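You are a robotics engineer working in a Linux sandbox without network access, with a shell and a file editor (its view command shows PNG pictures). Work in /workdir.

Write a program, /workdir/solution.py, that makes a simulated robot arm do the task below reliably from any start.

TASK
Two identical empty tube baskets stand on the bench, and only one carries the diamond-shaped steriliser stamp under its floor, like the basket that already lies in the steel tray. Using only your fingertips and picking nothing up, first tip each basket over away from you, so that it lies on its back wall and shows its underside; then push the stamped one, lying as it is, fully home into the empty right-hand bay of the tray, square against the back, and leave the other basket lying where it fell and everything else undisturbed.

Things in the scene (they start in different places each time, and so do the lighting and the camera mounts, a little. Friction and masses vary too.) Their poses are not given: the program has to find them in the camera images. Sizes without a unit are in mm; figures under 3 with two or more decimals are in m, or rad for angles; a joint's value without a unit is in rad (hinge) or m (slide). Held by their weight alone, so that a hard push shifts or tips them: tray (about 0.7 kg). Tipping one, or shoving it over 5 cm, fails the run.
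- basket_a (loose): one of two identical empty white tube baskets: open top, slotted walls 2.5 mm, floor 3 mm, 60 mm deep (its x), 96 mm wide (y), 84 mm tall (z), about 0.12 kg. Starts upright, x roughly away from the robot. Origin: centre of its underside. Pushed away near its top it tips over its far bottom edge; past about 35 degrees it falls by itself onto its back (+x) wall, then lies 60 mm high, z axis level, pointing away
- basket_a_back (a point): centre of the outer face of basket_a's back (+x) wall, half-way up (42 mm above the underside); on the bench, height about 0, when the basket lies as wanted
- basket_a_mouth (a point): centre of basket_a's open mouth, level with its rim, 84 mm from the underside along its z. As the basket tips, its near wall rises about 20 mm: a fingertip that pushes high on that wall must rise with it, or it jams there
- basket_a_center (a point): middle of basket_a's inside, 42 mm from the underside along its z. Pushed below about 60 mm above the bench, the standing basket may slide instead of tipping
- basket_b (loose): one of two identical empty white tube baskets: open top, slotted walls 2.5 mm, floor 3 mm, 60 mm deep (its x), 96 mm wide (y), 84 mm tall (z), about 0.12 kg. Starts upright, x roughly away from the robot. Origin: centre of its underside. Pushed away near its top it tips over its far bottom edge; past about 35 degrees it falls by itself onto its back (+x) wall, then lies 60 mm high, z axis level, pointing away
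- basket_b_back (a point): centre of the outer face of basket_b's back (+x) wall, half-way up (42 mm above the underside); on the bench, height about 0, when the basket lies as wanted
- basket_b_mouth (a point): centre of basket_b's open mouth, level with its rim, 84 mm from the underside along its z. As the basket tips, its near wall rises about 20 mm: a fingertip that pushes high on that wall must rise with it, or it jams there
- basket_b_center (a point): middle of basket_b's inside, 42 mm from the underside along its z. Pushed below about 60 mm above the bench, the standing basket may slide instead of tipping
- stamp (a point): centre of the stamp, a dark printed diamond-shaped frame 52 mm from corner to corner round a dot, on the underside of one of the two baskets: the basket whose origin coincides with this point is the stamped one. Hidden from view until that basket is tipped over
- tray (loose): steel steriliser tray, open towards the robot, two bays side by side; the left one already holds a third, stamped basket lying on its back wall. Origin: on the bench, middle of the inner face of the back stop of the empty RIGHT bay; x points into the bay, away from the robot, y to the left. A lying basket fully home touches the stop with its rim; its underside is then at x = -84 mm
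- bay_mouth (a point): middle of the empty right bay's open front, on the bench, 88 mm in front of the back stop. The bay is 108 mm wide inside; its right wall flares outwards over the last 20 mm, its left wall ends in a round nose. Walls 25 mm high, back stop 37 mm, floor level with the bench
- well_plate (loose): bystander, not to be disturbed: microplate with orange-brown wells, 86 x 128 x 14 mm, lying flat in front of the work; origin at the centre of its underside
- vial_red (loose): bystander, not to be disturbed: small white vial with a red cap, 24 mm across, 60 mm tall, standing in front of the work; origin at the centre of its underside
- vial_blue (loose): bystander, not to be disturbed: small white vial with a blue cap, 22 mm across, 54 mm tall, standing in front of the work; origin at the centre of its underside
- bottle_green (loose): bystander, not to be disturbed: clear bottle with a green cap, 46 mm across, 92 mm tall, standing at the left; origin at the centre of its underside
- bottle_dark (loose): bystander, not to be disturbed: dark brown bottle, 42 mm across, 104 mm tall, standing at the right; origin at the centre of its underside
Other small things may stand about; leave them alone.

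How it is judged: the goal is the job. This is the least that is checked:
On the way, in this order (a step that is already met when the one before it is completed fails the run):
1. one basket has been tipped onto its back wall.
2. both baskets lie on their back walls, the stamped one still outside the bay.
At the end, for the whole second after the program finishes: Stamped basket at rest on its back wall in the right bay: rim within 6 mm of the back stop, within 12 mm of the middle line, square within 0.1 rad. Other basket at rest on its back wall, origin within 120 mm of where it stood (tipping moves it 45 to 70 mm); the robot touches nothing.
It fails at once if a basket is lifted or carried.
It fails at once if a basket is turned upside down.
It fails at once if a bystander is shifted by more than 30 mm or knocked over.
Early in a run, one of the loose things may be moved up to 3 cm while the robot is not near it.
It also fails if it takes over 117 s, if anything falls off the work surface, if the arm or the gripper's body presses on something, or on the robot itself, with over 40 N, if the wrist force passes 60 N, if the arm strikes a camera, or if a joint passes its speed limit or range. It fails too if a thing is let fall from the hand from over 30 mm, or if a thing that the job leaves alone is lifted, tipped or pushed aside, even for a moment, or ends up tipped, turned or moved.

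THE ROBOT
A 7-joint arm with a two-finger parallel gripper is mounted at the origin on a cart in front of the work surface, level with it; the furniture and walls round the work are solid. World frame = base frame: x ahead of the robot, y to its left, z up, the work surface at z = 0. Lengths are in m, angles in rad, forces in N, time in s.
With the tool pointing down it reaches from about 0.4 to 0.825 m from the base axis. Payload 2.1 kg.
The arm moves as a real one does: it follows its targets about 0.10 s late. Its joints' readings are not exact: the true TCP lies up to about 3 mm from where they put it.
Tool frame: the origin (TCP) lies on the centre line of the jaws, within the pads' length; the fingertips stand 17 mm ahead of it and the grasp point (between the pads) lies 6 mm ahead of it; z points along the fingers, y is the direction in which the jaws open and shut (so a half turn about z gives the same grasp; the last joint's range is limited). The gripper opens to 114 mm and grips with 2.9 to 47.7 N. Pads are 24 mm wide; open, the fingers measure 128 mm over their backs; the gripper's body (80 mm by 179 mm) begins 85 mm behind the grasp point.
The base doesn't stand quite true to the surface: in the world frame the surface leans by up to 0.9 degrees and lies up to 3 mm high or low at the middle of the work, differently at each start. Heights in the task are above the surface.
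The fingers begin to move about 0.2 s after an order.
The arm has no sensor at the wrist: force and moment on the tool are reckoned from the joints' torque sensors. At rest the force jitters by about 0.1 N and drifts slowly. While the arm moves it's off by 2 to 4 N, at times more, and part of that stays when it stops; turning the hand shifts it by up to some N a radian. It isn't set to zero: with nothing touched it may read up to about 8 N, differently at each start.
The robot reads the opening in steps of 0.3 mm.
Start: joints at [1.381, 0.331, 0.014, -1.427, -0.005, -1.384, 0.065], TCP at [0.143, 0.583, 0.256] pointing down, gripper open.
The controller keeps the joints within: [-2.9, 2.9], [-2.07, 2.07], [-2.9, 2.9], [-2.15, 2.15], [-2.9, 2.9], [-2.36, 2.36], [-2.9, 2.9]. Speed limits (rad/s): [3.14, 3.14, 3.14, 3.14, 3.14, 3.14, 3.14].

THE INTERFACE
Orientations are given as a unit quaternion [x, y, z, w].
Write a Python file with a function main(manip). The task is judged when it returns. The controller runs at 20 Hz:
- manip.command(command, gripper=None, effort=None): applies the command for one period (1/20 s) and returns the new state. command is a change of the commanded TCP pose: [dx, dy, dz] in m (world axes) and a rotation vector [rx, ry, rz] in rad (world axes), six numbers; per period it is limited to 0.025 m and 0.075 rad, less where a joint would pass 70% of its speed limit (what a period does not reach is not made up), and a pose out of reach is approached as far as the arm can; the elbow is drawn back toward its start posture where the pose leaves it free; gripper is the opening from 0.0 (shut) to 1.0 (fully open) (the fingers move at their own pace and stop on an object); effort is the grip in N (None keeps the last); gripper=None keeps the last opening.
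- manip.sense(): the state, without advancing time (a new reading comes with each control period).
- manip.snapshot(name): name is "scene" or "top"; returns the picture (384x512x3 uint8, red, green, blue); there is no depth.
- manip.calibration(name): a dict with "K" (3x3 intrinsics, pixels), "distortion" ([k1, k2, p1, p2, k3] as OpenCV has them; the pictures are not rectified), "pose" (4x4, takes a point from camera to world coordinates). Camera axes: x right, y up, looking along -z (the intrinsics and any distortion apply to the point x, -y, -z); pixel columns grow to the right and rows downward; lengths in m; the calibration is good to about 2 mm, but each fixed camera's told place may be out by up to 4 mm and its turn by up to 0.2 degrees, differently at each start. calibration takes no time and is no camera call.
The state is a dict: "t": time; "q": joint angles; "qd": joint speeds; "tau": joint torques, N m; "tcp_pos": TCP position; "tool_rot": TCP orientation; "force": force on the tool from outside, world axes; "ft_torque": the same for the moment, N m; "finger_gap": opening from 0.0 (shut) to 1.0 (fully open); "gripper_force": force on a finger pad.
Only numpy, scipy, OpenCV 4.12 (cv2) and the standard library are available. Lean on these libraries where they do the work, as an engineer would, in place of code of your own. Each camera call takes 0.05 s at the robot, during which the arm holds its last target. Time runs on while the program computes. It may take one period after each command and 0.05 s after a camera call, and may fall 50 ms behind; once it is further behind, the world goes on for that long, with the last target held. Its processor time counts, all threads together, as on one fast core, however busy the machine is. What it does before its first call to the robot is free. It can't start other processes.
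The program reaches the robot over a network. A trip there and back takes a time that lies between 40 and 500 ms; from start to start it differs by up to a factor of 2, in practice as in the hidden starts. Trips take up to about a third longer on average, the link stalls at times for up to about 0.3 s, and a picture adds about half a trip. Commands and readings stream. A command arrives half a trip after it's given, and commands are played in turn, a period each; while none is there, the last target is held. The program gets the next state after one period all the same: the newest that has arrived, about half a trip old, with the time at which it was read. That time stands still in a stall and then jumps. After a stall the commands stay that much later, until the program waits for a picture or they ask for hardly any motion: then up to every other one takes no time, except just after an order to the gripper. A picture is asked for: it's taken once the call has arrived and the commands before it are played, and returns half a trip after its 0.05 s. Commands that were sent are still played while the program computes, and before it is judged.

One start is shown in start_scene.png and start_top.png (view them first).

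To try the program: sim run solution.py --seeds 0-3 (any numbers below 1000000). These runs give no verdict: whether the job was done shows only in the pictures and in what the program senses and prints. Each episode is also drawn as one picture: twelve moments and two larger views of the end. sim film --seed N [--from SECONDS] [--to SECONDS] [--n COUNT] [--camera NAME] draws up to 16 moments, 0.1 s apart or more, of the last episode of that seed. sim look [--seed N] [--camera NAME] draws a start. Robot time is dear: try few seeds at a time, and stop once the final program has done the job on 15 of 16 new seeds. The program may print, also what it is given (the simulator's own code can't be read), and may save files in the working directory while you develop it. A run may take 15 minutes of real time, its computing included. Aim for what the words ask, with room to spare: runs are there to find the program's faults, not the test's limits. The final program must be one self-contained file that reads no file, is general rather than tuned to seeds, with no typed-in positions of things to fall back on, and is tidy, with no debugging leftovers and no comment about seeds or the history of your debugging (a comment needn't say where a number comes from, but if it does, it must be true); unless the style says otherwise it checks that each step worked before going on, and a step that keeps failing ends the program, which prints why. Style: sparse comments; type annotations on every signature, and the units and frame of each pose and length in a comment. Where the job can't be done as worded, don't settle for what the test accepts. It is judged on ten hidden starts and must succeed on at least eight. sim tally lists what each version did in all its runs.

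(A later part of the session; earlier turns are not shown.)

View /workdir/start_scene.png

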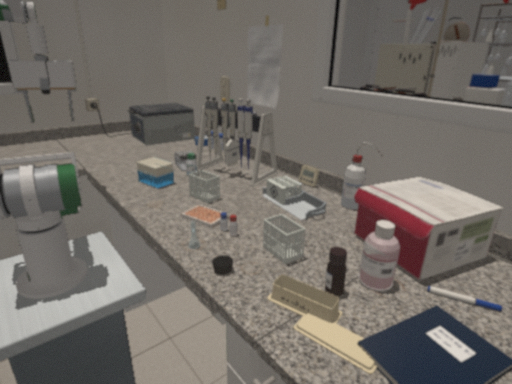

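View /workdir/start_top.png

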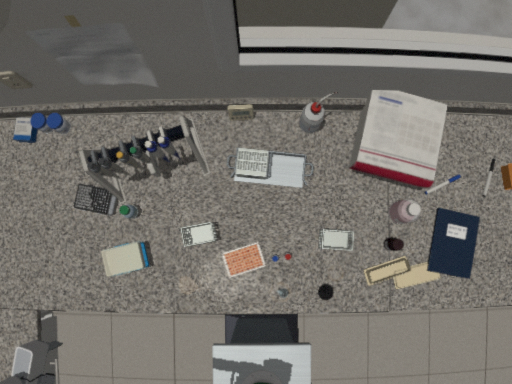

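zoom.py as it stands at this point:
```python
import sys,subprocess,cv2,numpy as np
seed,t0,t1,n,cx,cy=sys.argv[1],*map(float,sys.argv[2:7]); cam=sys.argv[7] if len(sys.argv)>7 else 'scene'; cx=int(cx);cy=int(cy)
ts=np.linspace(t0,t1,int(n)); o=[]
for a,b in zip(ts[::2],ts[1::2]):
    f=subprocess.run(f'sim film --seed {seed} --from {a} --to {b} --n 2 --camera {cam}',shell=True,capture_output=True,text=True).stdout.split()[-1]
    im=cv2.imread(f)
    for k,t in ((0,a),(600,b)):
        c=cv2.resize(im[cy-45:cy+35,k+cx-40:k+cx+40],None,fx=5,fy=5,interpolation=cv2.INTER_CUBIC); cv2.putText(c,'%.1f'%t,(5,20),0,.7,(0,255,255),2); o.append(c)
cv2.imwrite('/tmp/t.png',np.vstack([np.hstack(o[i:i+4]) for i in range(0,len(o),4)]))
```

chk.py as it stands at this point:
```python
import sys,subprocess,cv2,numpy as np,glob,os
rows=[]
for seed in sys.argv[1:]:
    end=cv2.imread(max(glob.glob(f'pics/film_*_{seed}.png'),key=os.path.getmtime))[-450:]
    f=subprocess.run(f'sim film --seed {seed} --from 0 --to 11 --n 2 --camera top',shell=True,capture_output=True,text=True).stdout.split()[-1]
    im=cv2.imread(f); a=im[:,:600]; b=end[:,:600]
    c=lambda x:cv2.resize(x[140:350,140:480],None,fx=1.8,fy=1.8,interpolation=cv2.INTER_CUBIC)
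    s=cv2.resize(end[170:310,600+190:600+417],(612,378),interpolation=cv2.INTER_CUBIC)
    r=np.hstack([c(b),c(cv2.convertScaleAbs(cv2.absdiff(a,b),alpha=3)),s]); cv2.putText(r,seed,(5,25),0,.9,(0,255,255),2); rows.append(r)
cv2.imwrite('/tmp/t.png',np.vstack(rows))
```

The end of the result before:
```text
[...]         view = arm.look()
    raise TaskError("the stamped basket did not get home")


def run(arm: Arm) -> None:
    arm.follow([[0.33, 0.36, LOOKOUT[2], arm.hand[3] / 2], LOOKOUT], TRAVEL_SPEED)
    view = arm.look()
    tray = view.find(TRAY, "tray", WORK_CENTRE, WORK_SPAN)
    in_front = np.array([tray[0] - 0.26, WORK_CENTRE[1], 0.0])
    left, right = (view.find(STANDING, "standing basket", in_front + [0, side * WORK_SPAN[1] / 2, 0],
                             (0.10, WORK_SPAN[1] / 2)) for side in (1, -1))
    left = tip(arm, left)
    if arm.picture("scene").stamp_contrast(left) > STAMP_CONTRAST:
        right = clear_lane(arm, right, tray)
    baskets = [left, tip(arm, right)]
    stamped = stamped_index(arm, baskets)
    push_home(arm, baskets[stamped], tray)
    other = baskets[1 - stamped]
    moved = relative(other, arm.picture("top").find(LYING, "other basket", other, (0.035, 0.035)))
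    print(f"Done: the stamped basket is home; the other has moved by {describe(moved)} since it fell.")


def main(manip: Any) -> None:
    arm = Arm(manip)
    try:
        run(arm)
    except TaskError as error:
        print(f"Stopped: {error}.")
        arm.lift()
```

```bash
cd /workdir; cmp full.py solution.py && sim run solution.py --seeds 104-109
cat > chk.py <<'E'
import sys,subprocess,cv2,numpy as np,glob,os
rows=[]
for seed in sys.argv[1:]:
    end=cv2.imread(max(glob.glob(f'pics/film_*_{seed}.png'),key=os.path.getmtime))[-450:]
    f=subprocess.run(f'sim film --seed {seed} --from 0 --to 16 --n 2 --camera top',shell=True,capture_output=True,text=True).stdout.split()[-1]
    im=cv2.imread(f); a=im[:,:600]; m=im[:,600:]; b=end[:,:600]
    c=lambda x:cv2.resize(x[140:350,140:480],(476,294),interpolation=cv2.INTER_CUBIC)
    s=cv2.resize(end[170:310,600+190:600+417],(476,294),interpolation=cv2.INTER_CUBIC)
    D=lambda x:c(cv2.convertScaleAbs(cv2.absdiff(x,b),alpha=2))
    r=np.hstack([c(b),D(a),D(m),s]); cv2.putText(r,seed,(5,25),0,.9,(0,255,255),2); rows.append(r)
cv2.imwrite('/tmp/t.png',np.vstack(rows))
E
python3 chk.py 100 103; cp /tmp/t.png /tmp/s.png; python3 chk.py 104 105 106 107 108 109
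```

View /tmp/s.png

View /tmp/t.png

```text
seed 104: ran (52.48 s, 1.11 s of it while the program computed)
  peaks (forces smoothed over 0.04 s; joint_speed as a share of its limit): {'wrist_N': 2.29, 'joint_speed': 0.36}
  printed:
    Tipped a basket; its footprint moved by x 81.2 mm, y -0.7 mm, yaw -0.010 rad.
    Tipped a basket; its footprint moved by x 79.1 mm, y -0.6 mm, yaw -0.033 rad.
    Stamp contrast: left 0.23, right 0.02.
    Stamped basket in the tray frame: x -221.4 mm, y 245.1 mm, yaw 0.076 rad.
    Stamped basket in the tray frame: x -161.3 mm, y 0.2 mm, yaw -0.013 rad.
    Stamped basket in the tray frame: x -59.3 mm, y 0.4 mm, yaw -0.012 rad.
    Stamped basket in the tray frame: x -41.7 mm, y -0.5 mm, yaw -0.000 rad.
    Done: the stamped basket is home; the other has moved by x 0.1 mm, y -0.0 mm, yaw 0.004 rad since it fell.
seed 105: ran (57.33 s, 1.21 s of it while the program computed)
  peaks (forces smoothed over 0.04 s; joint_speed as a share of its limit): {'wrist_N': 3.52, 'joint_speed': 0.32}
  printed:
    Tipped a basket; its footprint moved by x 80.5 mm, y -1.5 mm, yaw -0.018 rad.
    Tipped a basket; its footprint moved by x 78.2 mm, y -0.6 mm, yaw -0.009 rad.
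    Stamp contrast: left 0.01, right 0.20.
    Stamped basket in the tray frame: x -180.9 mm, y -177.8 mm, yaw 0.028 rad.
    Stamped basket in the tray frame: x -156.3 mm, y 4.6 mm, yaw -0.012 rad.
    Stamped basket in the tray frame: x -137.9 mm, y -0.6 mm, yaw -0.024 rad.
    Stamped basket in the tray frame: x -53.4 mm, y -1.1 mm, yaw -0.014 rad.
    Stamped basket in the tray frame: x -42.1 mm, y -1.5 mm, yaw -0.021 rad.
    Done: the stamped basket is home; the other has moved by x -0.1 mm, y -0.0 mm, yaw 0.001 rad since it fell.
seed 106: ran (63.4 s, 0.77 s of it while the program computed)
  peaks (forces smoothed over 0.04 s; joint_speed as a share of its limit): {'wrist_N': 3.94, 'joint_speed': 0.4}
  printed:
    Tipped a basket; its footprint moved by x 77.6 mm, y -9.4 mm, yaw -0.016 rad.
    The basket is still standing.
    Tipped a basket; its footprint moved by x 78.0 mm, y -0.1 mm, yaw -0.009 rad.
    Stamp contrast: left 0.21, right 0.00.
    Stamped basket in the tray frame: x -190.3 mm, y 292.1 mm, yaw -0.135 rad.
    Stamped basket in the tray frame: x -160.4 mm, y -0.3 mm, yaw -0.022 rad.
    Stamped basket in the tray frame: x -58.1 mm, y -1.0 mm, yaw 0.001 rad.
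    Stamped basket in the tray frame: x -42.4 mm, y -1.0 mm, yaw -0.013 rad.
    Done: the stamped basket is home; the other has moved by x -0.0 mm, y -0.0 mm, yaw -0.001 rad since it fell.
seed 107: ran (56.08 s, 0.77 s of it while the program computed)
  peaks (forces smoothed over 0.04 s; joint_speed as a share of its limit): {'wrist_N': 2.61, 'joint_speed': 0.36}
  printed:
    Tipped a basket; its footprint moved by x 80.0 mm, y -1.9 mm, yaw 0.007 rad.
    Tipped a basket; its footprint moved by x 79.2 mm, y -0.5 mm, yaw -0.008 rad.
    Stamp contrast: left 0.25, right 0.01.
    Stamped basket in the tray frame: x -209.2 mm, y 213.9 mm, yaw 0.071 rad.
    Stamped basket in the tray frame: x -158.7 mm, y -2.2 mm, yaw -0.008 rad.
    Stamped basket in the tray frame: x -53.2 mm, y -1.0 mm, yaw -0.015 rad.
    Stamped basket in the tray frame: x -43.0 mm, y -1.1 mm, yaw -0.011 rad.
    Done: the stamped basket is home; the other has moved by x 0.1 mm, y 0.0 mm, yaw -0.002 rad since it fell.
seed 108: ran (59.28 s, 1.02 s of it while the program computed)
  peaks (forces smoothed over 0.04 s; joint_speed as a share of its limit): {'wrist_N': 2.24, 'joint_speed': 0.36}
  printed:
    Tipped a basket; its footprint moved by x 80.3 mm, y -0.5 mm, yaw -0.006 rad.
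    Tipped a basket; its footprint moved by x 80.6 mm, y -1.0 mm, yaw -0.014 rad.
    Stamp contrast: left 0.25, right 0.01.
    Stamped basket in the tray frame: x -229.7 mm, y 224.5 mm, yaw 0.112 rad.
    Stamped basket in the tray frame: x -172.4 mm, y -3.9 mm, yaw -0.009 rad.
    Stamped basket in the tray frame: x -140.6 mm, y -0.9 mm, yaw -0.023 rad.
    Stamped basket in the tray frame: x -53.5 mm, y -1.2 mm, yaw -0.017 rad.
    Stamped basket in the tray frame: x -43.3 mm, y -1.5 mm, yaw -0.017 rad.
    Done: the stamped basket is home; the other has moved by x 0.0 mm, y 0.0 mm, yaw 0.000 rad since it fell.
seed 109: ran (58.34 s, 0.83 s of it while the program computed)
  peaks (forces smoothed over 0.04 s; joint_speed as a share of its limit): {'wrist_N': 3.11, 'joint_speed': 0.35}
  printed:
    Tipped a basket; its footprint moved by x 79.1 mm, y 0.4 mm, yaw 0.025 rad.
    Tipped a basket; its footprint moved by x 82.7 mm, y -0.6 mm, yaw 0.001 rad.
    Stamp contrast: left 0.26, right 0.01.
    Stamped basket in the tray frame: x -190.0 mm, y 218.1 mm, yaw 0.041 rad.
    Stamped basket in the tray frame: x -157.2 mm, y -4.2 mm, yaw -0.005 rad.
    Stamped basket in the tray frame: x -144.4 mm, y -1.9 mm, yaw -0.005 rad.
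    Stamped basket in the tray frame: x -53.0 mm, y -0.1 mm, yaw -0.019 rad.
    Stamped basket in the tray frame: x -42.6 mm, y -0.8 mm, yaw -0.007 rad.
    Done: the stamped basket is home; the other has moved by x 0.0 mm, y 0.0 mm, yaw 0.000 rad since it fell.
seed 104 drawn, picture: /workdir/pics/film_26_104.png
seed 105 drawn, picture: /workdir/pics/film_26_105.png
seed 106 drawn, picture: /workdir/pics/film_26_106.png
seed 107 drawn, picture: /workdir/pics/film_26_107.png
seed 108 drawn, picture: /workdir/pics/film_26_108.png
seed 109 drawn, picture: /workdir/pics/film_26_109.png
6 run
```

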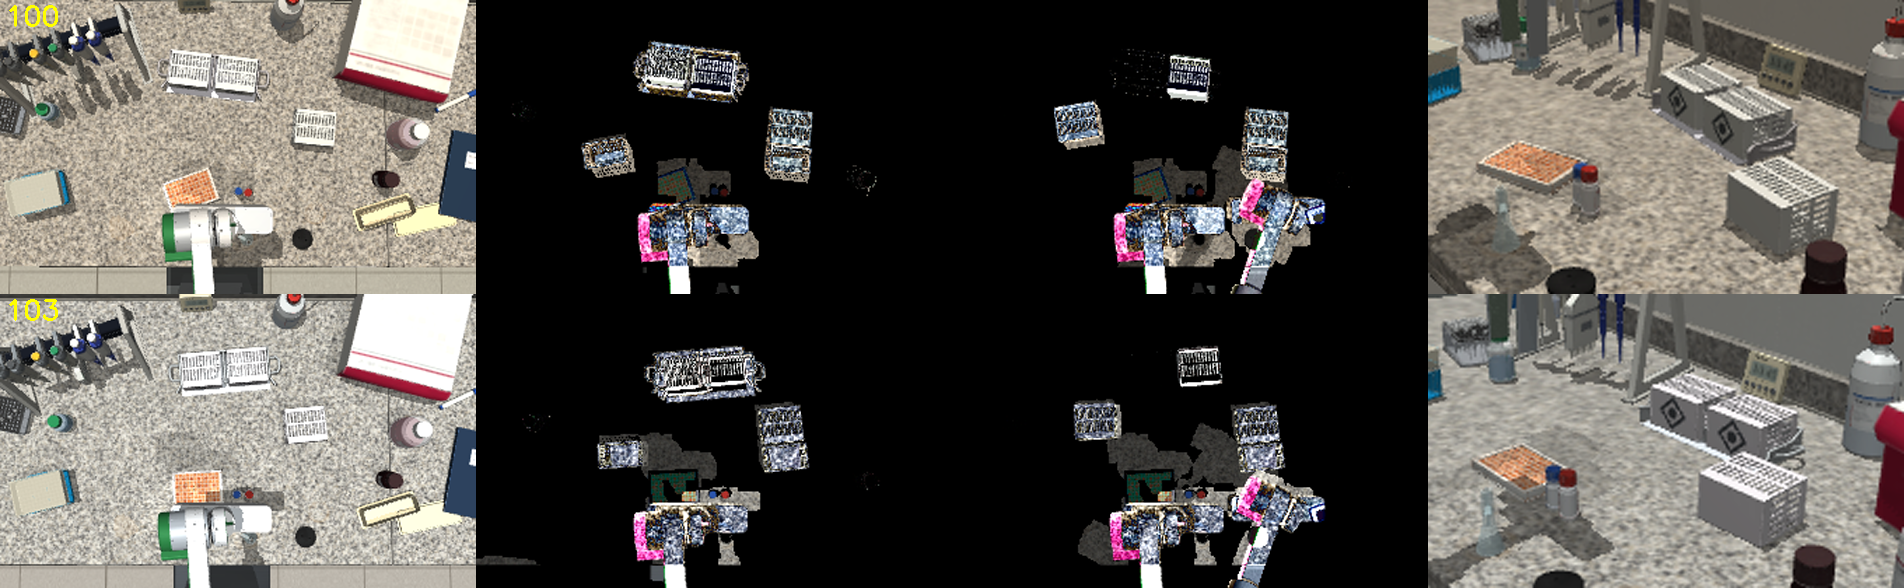

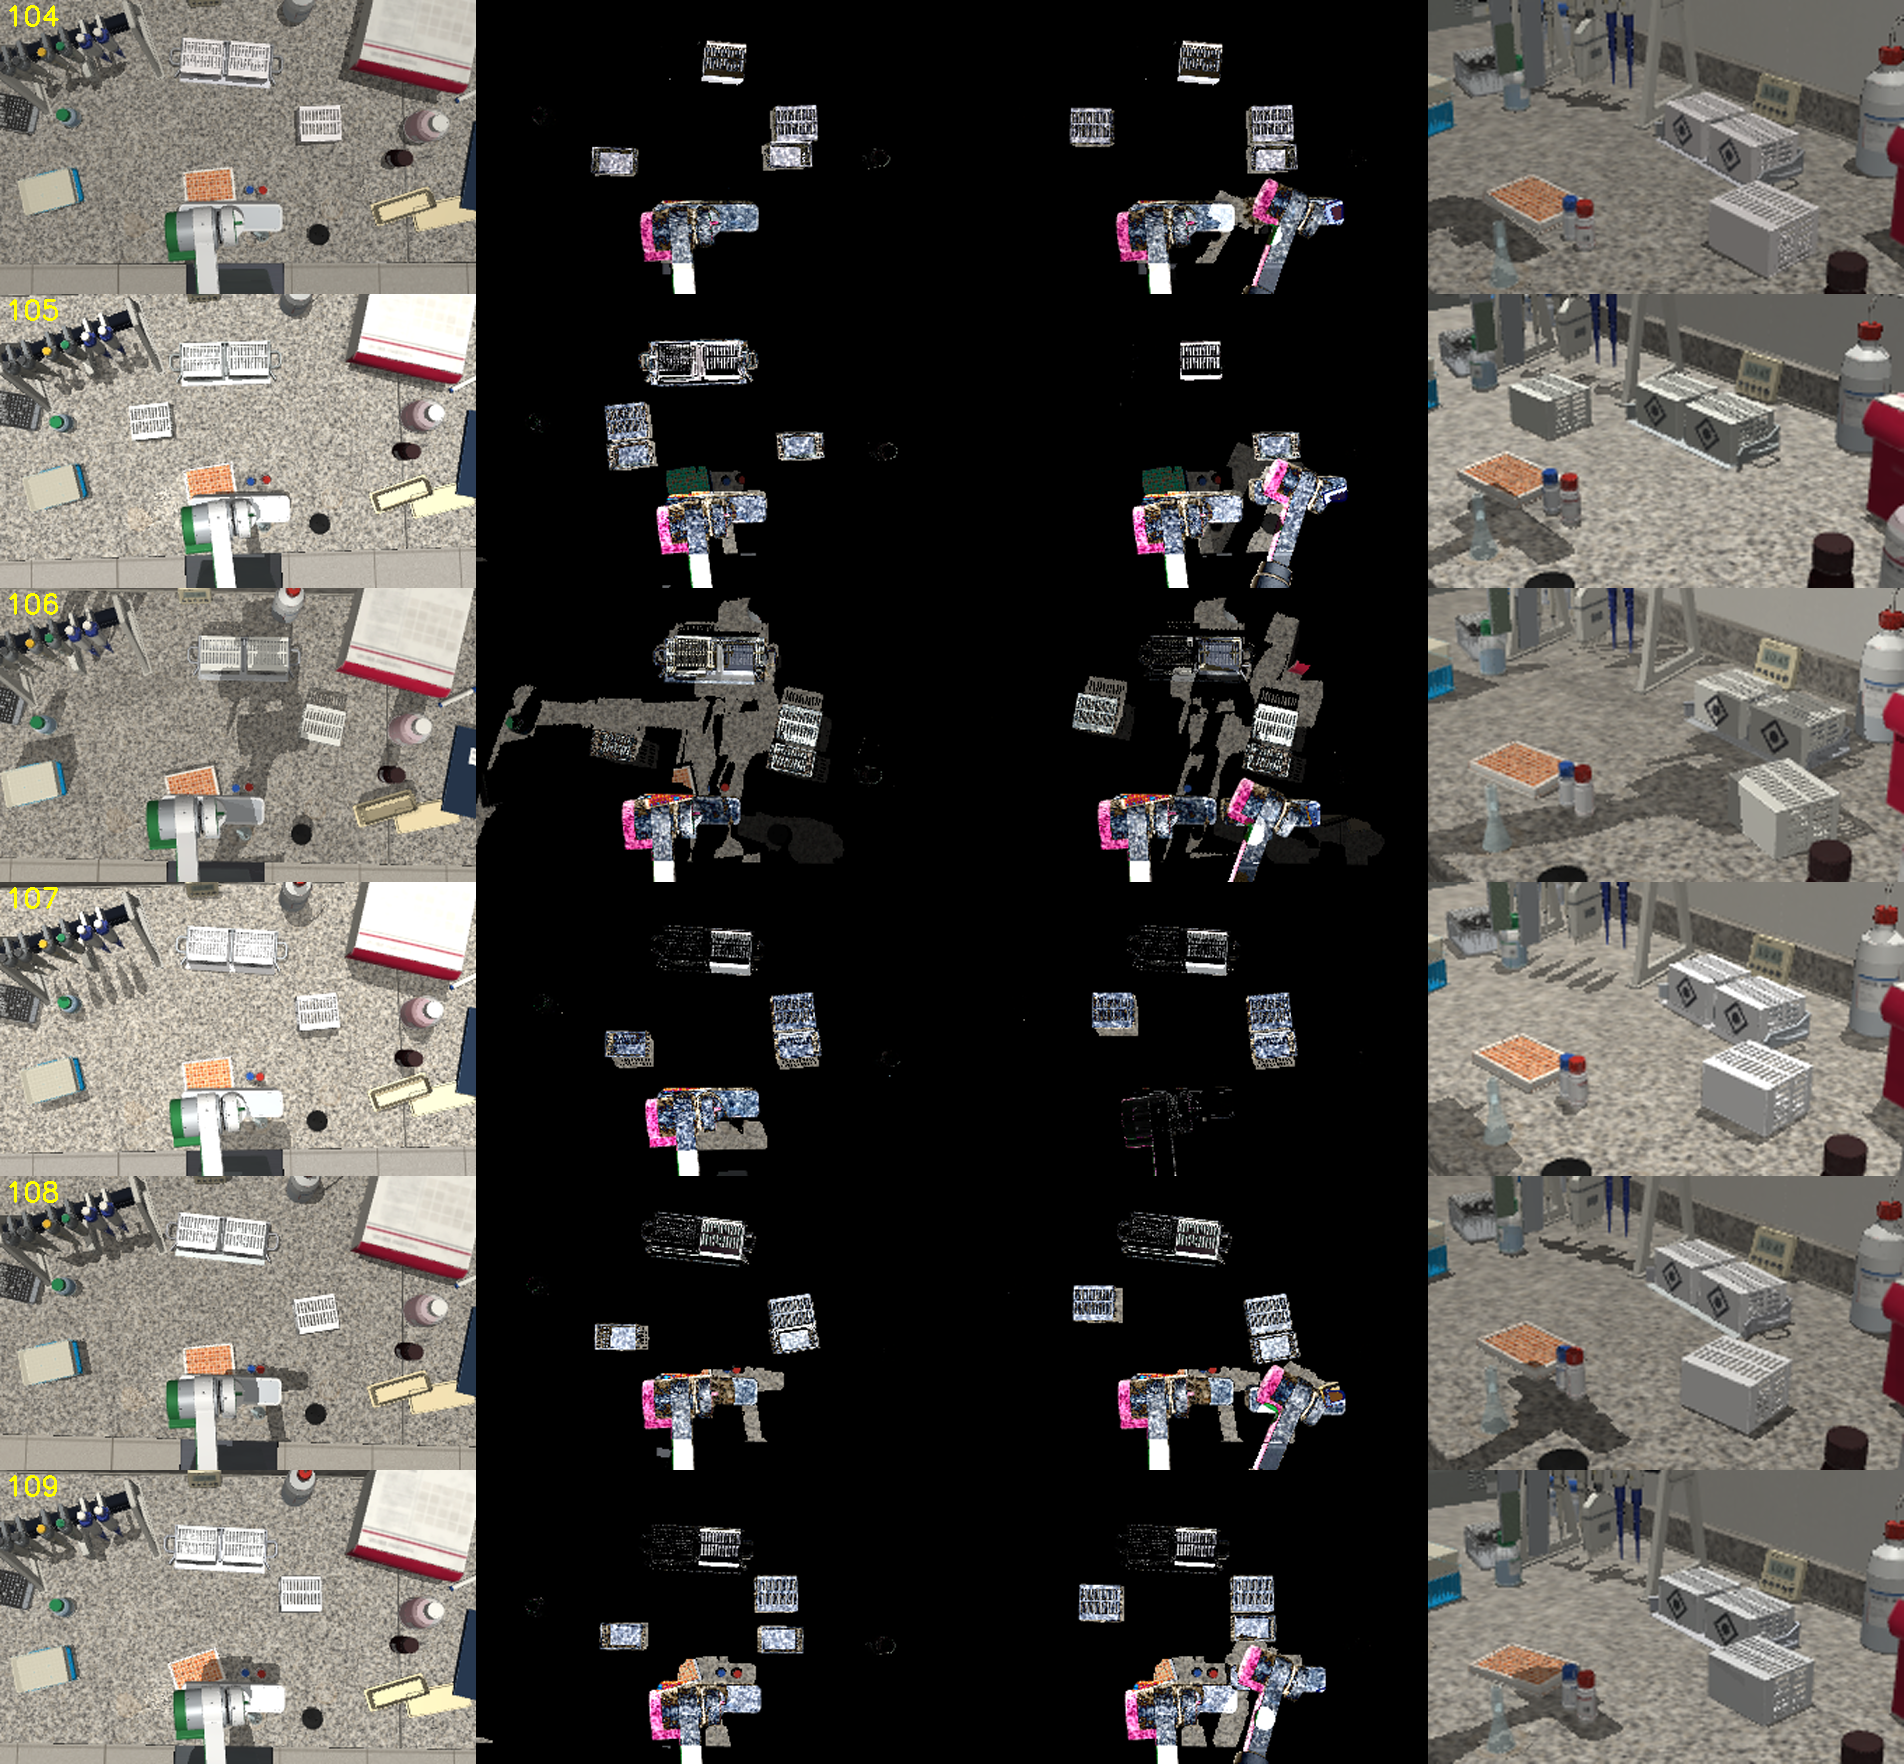

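```bash
cd /workdir; python3 zoom.py 106 16.5 21 16 340 268; cp /tmp/t.png /tmp/z.png; sim film --seed 106 --from 16.2 --to 23 --n 2 --camera top | awk '{print $2}' > /tmp/f; python3 -c "
import cv2,numpy as np
im=cv2.imread(open('/tmp/f').read().strip())
cv2.imwrite('/tmp/s.png',np.hstack([cv2.resize(im[190:320,k+300:k+440],None,fx=5,fy=5,interpolation=cv2.INTER_CUBIC) for k in (0,600)]))"
```

View /tmp/z.png

View /tmp/s.png

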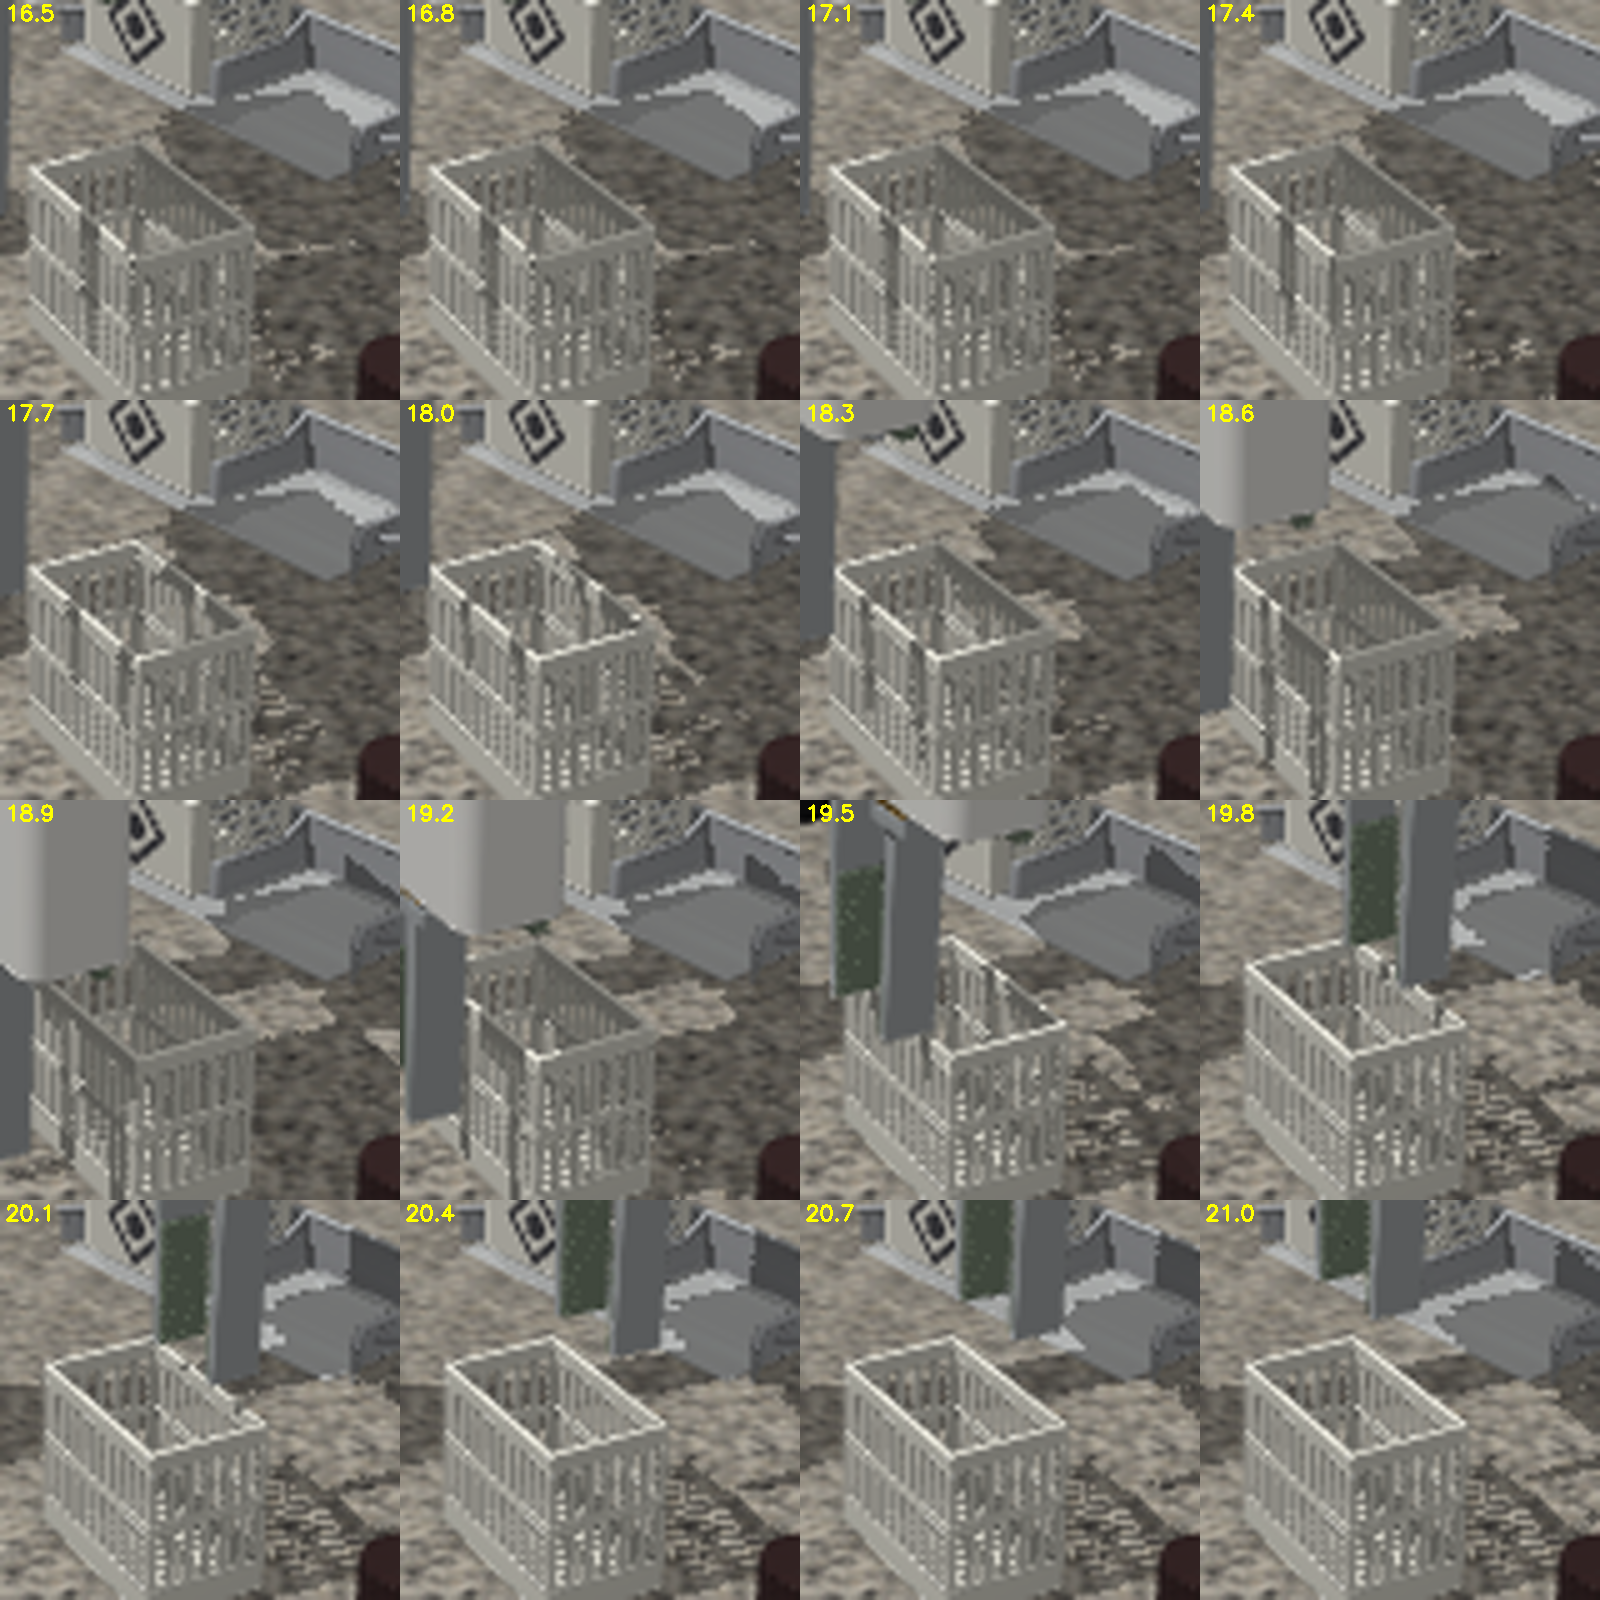

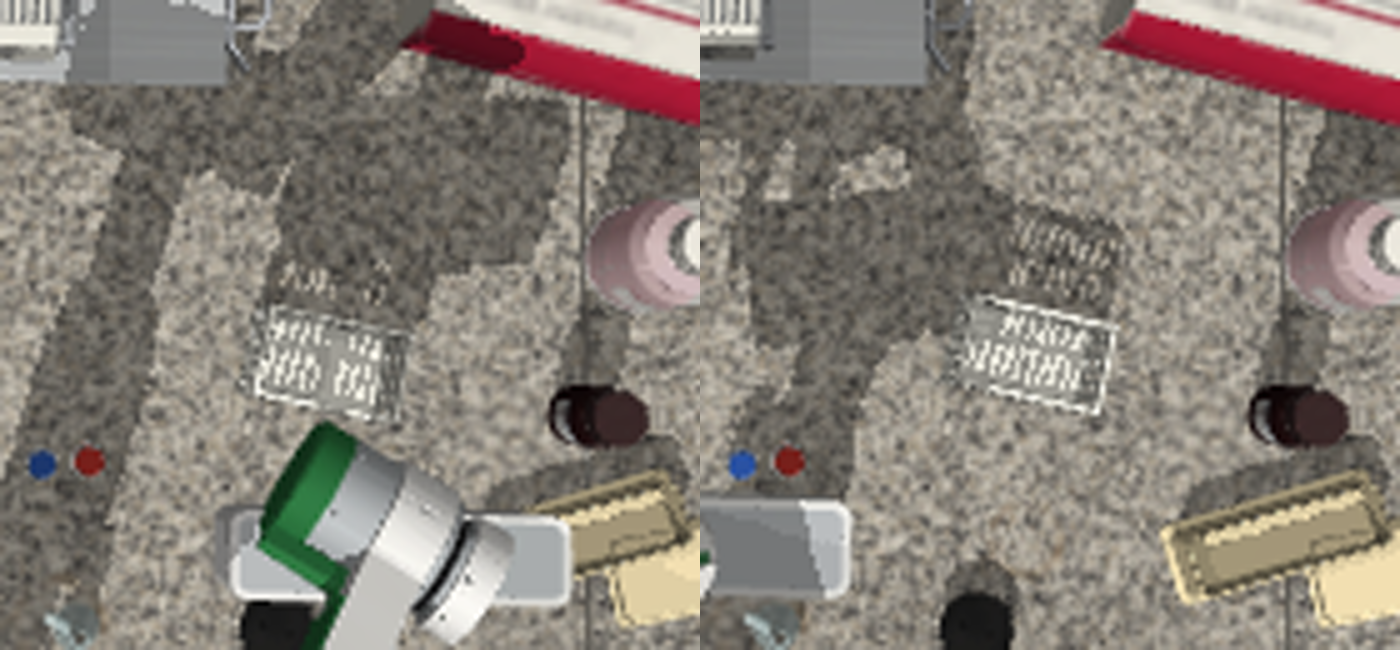

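```bash
cd /workdir; sim run solution.py --seeds 110-115; python3 chk.py 110 111 112 113 114 115; sim tally
```

View /tmp/t.png

```text
seed 110: ran (61.01 s, 0.78 s of it while the program computed)
  peaks (forces smoothed over 0.04 s; joint_speed as a share of its limit): {'wrist_N': 2.97, 'joint_speed': 0.38}
  printed:
    Tipped a basket; its footprint moved by x 83.6 mm, y -0.7 mm, yaw 0.007 rad.
    The basket is still standing.
    Tipped a basket; its footprint moved by x 83.5 mm, y 0.2 mm, yaw -0.009 rad.
    Stamp contrast: left 0.24, right 0.01.
    Stamped basket in the tray frame: x -202.0 mm, y 297.1 mm, yaw 0.085 rad.
    Stamped basket in the tray frame: x -158.5 mm, y -1.0 mm, yaw -0.018 rad.
    Stamped basket in the tray frame: x -61.7 mm, y -1.2 mm, yaw -0.005 rad.
    Stamped basket in the tray frame: x -42.2 mm, y -0.7 mm, yaw 0.002 rad.
    Done: the stamped basket is home; the other has moved by x -0.0 mm, y 0.0 mm, yaw -0.002 rad since it fell.
seed 111: ran (85.86 s, 0.92 s of it while the program computed)
  peaks (forces smoothed over 0.04 s; joint_speed as a share of its limit): {'wrist_N': 2.97, 'joint_speed': 0.38}
  printed:
    Tipped a basket; its footprint moved by x 81.7 mm, y -1.7 mm, yaw -0.007 rad.
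    Tipped a basket; its footprint moved by x 84.7 mm, y -1.3 mm, yaw -0.011 rad.
    Stamp contrast: left 0.28, right 0.00.
    Stamped basket in the tray frame: x -178.0 mm, y 297.8 mm, yaw 0.159 rad.
    Stamped basket in the tray frame: x -161.7 mm, y 1.2 mm, yaw -0.021 rad.
    Stamped basket in the tray frame: x -56.1 mm, y -1.9 mm, yaw -0.027 rad.
    Stamped basket in the tray frame: x -43.5 mm, y -1.6 mm, yaw -0.024 rad.
    Stamped basket in the tray frame: x -44.5 mm, y -1.6 mm, yaw -0.032 rad.
    Stamped basket in the tray frame: x -44.1 mm, y -1.7 mm, yaw -0.025 rad.
    Stamped basket in the tray frame: x -43.8 mm, y -2.1 mm, yaw -0.022 rad.
    Stamped basket in the tray frame: x -43.4 mm, y -2.1 mm, yaw -0.019 rad.
    Done: the stamped basket is home; the other has moved by x 0.0 mm, y 0.0 mm, yaw 0.000 rad since it fell.
seed 112: ran (61.05 s, 0.76 s of it while the program computed)
  peaks (forces smoothed over 0.04 s; joint_speed as a share of its limit): {'wrist_N': 3.39, 'joint_speed': 0.37}
  printed:
    Tipped a basket; its footprint moved by x 81.6 mm, y -1.0 mm, yaw -0.007 rad.
    Tipped a basket; its footprint moved by x 82.1 mm, y -1.6 mm, yaw -0.011 rad.
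    Stamp contrast: left 0.22, right 0.02.
    Stamped basket in the tray frame: x -176.9 mm, y 299.4 mm, yaw 0.100 rad.
    Stamped basket in the tray frame: x -160.0 mm, y 5.1 mm, yaw -0.015 rad.
    Stamped basket in the tray frame: x -141.0 mm, y -0.1 mm, yaw -0.018 rad.
    Stamped basket in the tray frame: x -53.9 mm, y -0.3 mm, yaw -0.002 rad.
    Stamped basket in the tray frame: x -42.5 mm, y -0.4 mm, yaw -0.006 rad.
    Done: the stamped basket is home; the other has moved by x 0.0 mm, y 0.0 mm, yaw 0.000 rad since it fell.
seed 113: ran (51.38 s, 0.88 s of it while the program computed)
  peaks (forces smoothed over 0.04 s; joint_speed as a share of its limit): {'wrist_N': 2.98, 'joint_speed': 0.29}
  printed:
    Tipped a basket; its footprint moved by x 80.2 mm, y -0.2 mm, yaw -0.005 rad.
    Tipped a basket; its footprint moved by x 78.5 mm, y 0.4 mm, yaw -0.007 rad.
    Stamp contrast: left 0.01, right 0.27.
    Stamped basket in the tray frame: x -213.0 mm, y -136.1 mm, yaw -0.184 rad.
    Stamped basket in the tray frame: x -176.1 mm, y -0.6 mm, yaw -0.004 rad.
    Stamped basket in the tray frame: x -49.7 mm, y 0.9 mm, yaw -0.002 rad.
    Stamped basket in the tray frame: x -42.2 mm, y 1.1 mm, yaw -0.008 rad.
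    Done: the stamped basket is home; the other has moved by x 0.0 mm, y 0.0 mm, yaw -0.000 rad since it fell.
seed 114: ran (56.39 s, 1.13 s of it while the program computed)
  peaks (forces smoothed over 0.04 s; joint_speed as a share of its limit): {'wrist_N': 2.77, 'joint_speed': 0.39}
  printed:
    Tipped a basket; its footprint moved by x 79.1 mm, y -1.0 mm, yaw -0.005 rad.
    Tipped a basket; its footprint moved by x 83.6 mm, y -0.1 mm, yaw 0.003 rad.
    Stamp contrast: left 0.22, right 0.01.
    Stamped basket in the tray frame: x -171.1 mm, y 309.2 mm, yaw -0.048 rad.
    Stamped basket in the tray frame: x -158.8 mm, y -0.2 mm, yaw -0.013 rad.
    Stamped basket in the tray frame: x -62.6 mm, y -2.6 mm, yaw -0.007 rad.
    Stamped basket in the tray frame: x -42.3 mm, y 0.2 mm, yaw -0.001 rad.
    Done: the stamped basket is home; the other has moved by x 0.0 mm, y 0.0 mm, yaw 0.000 rad since it fell.
seed 115: ran (57.33 s, 0.66 s of it while the program computed)
  peaks (forces smoothed over 0.04 s; joint_speed as a share of its limit): {'wrist_N': 2.87, 'joint_speed': 0.3}
  printed:
    Tipped a basket; its footprint moved by x 82.1 mm, y -1.3 mm, yaw 0.007 rad.
    Tipped a basket; its footprint moved by x 83.4 mm, y -1.0 mm, yaw -0.010 rad.
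    Stamp contrast: left 0.02, right 0.23.
    Stamped basket in the tray frame: x -210.7 mm, y -146.8 mm, yaw -0.129 rad.
    Stamped basket in the tray frame: x -172.3 mm, y -3.1 mm, yaw -0.011 rad.
    Stamped basket in the tray frame: x -142.5 mm, y -0.2 mm, yaw -0.003 rad.
    Stamped basket in the tray frame: x -54.0 mm, y -0.8 mm, yaw 0.006 rad.
    Stamped basket in the tray frame: x -42.0 mm, y 0.1 mm, yaw -0.010 rad.
    Done: the stamped basket is home; the other has moved by x 0.0 mm, y 0.1 mm, yaw -0.002 rad since it fell.
seed 110 drawn, picture: /workdir/pics/film_32_110.png
seed 111 drawn, picture: /workdir/pics/film_32_111.png
seed 112 drawn, picture: /workdir/pics/film_32_112.png
seed 113 drawn, picture: /workdir/pics/film_32_113.png
seed 114 drawn, picture: /workdir/pics/film_32_114.png
seed 115 drawn, picture: /workdir/pics/film_32_115.png
6 run
version 1, probe.py: 4 runs, on seeds 0-3; peak wrist force 0 N, highest fall 0 mm, largest shift of a thing to be left alone 1 mm
version 2, exp.py: 1 runs, on seeds 2; peak wrist force 2 N, highest fall 0 mm, largest shift of a thing to be left alone 1 mm
version 3, exp.py: 2 runs, on seeds 2,46; peak wrist force 4 N, highest fall 0 mm, largest shift of a thing to be left alone 1 mm
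version 4, exp.py: 4 runs, on seeds 10,35,43-44; peak wrist force 4 N, highest fall 2 mm, largest shift of a thing to be left alone 1 mm
version 5, probe2.py: 1 runs, on seeds 10; peak wrist force 3 N, highest fall 0 mm, largest shift of a thing to be left alone 0 mm
version 6, probe2.py: 1 runs, on seeds 10; peak wrist force 3 N, highest fall 0 mm, largest shift of a thing to be left alone 0 mm
version 7, exp.py: 3 runs, on seeds 10,43-44; peak wrist force 4 N, highest fall 0 mm, largest shift of a thing to be left alone 0 mm
version 8, solution.py as it stands: 16 runs, on seeds 100-115; peak wrist force 4 N, highest fall 2 mm, largest shift of a thing to be left alone 1 mm
```

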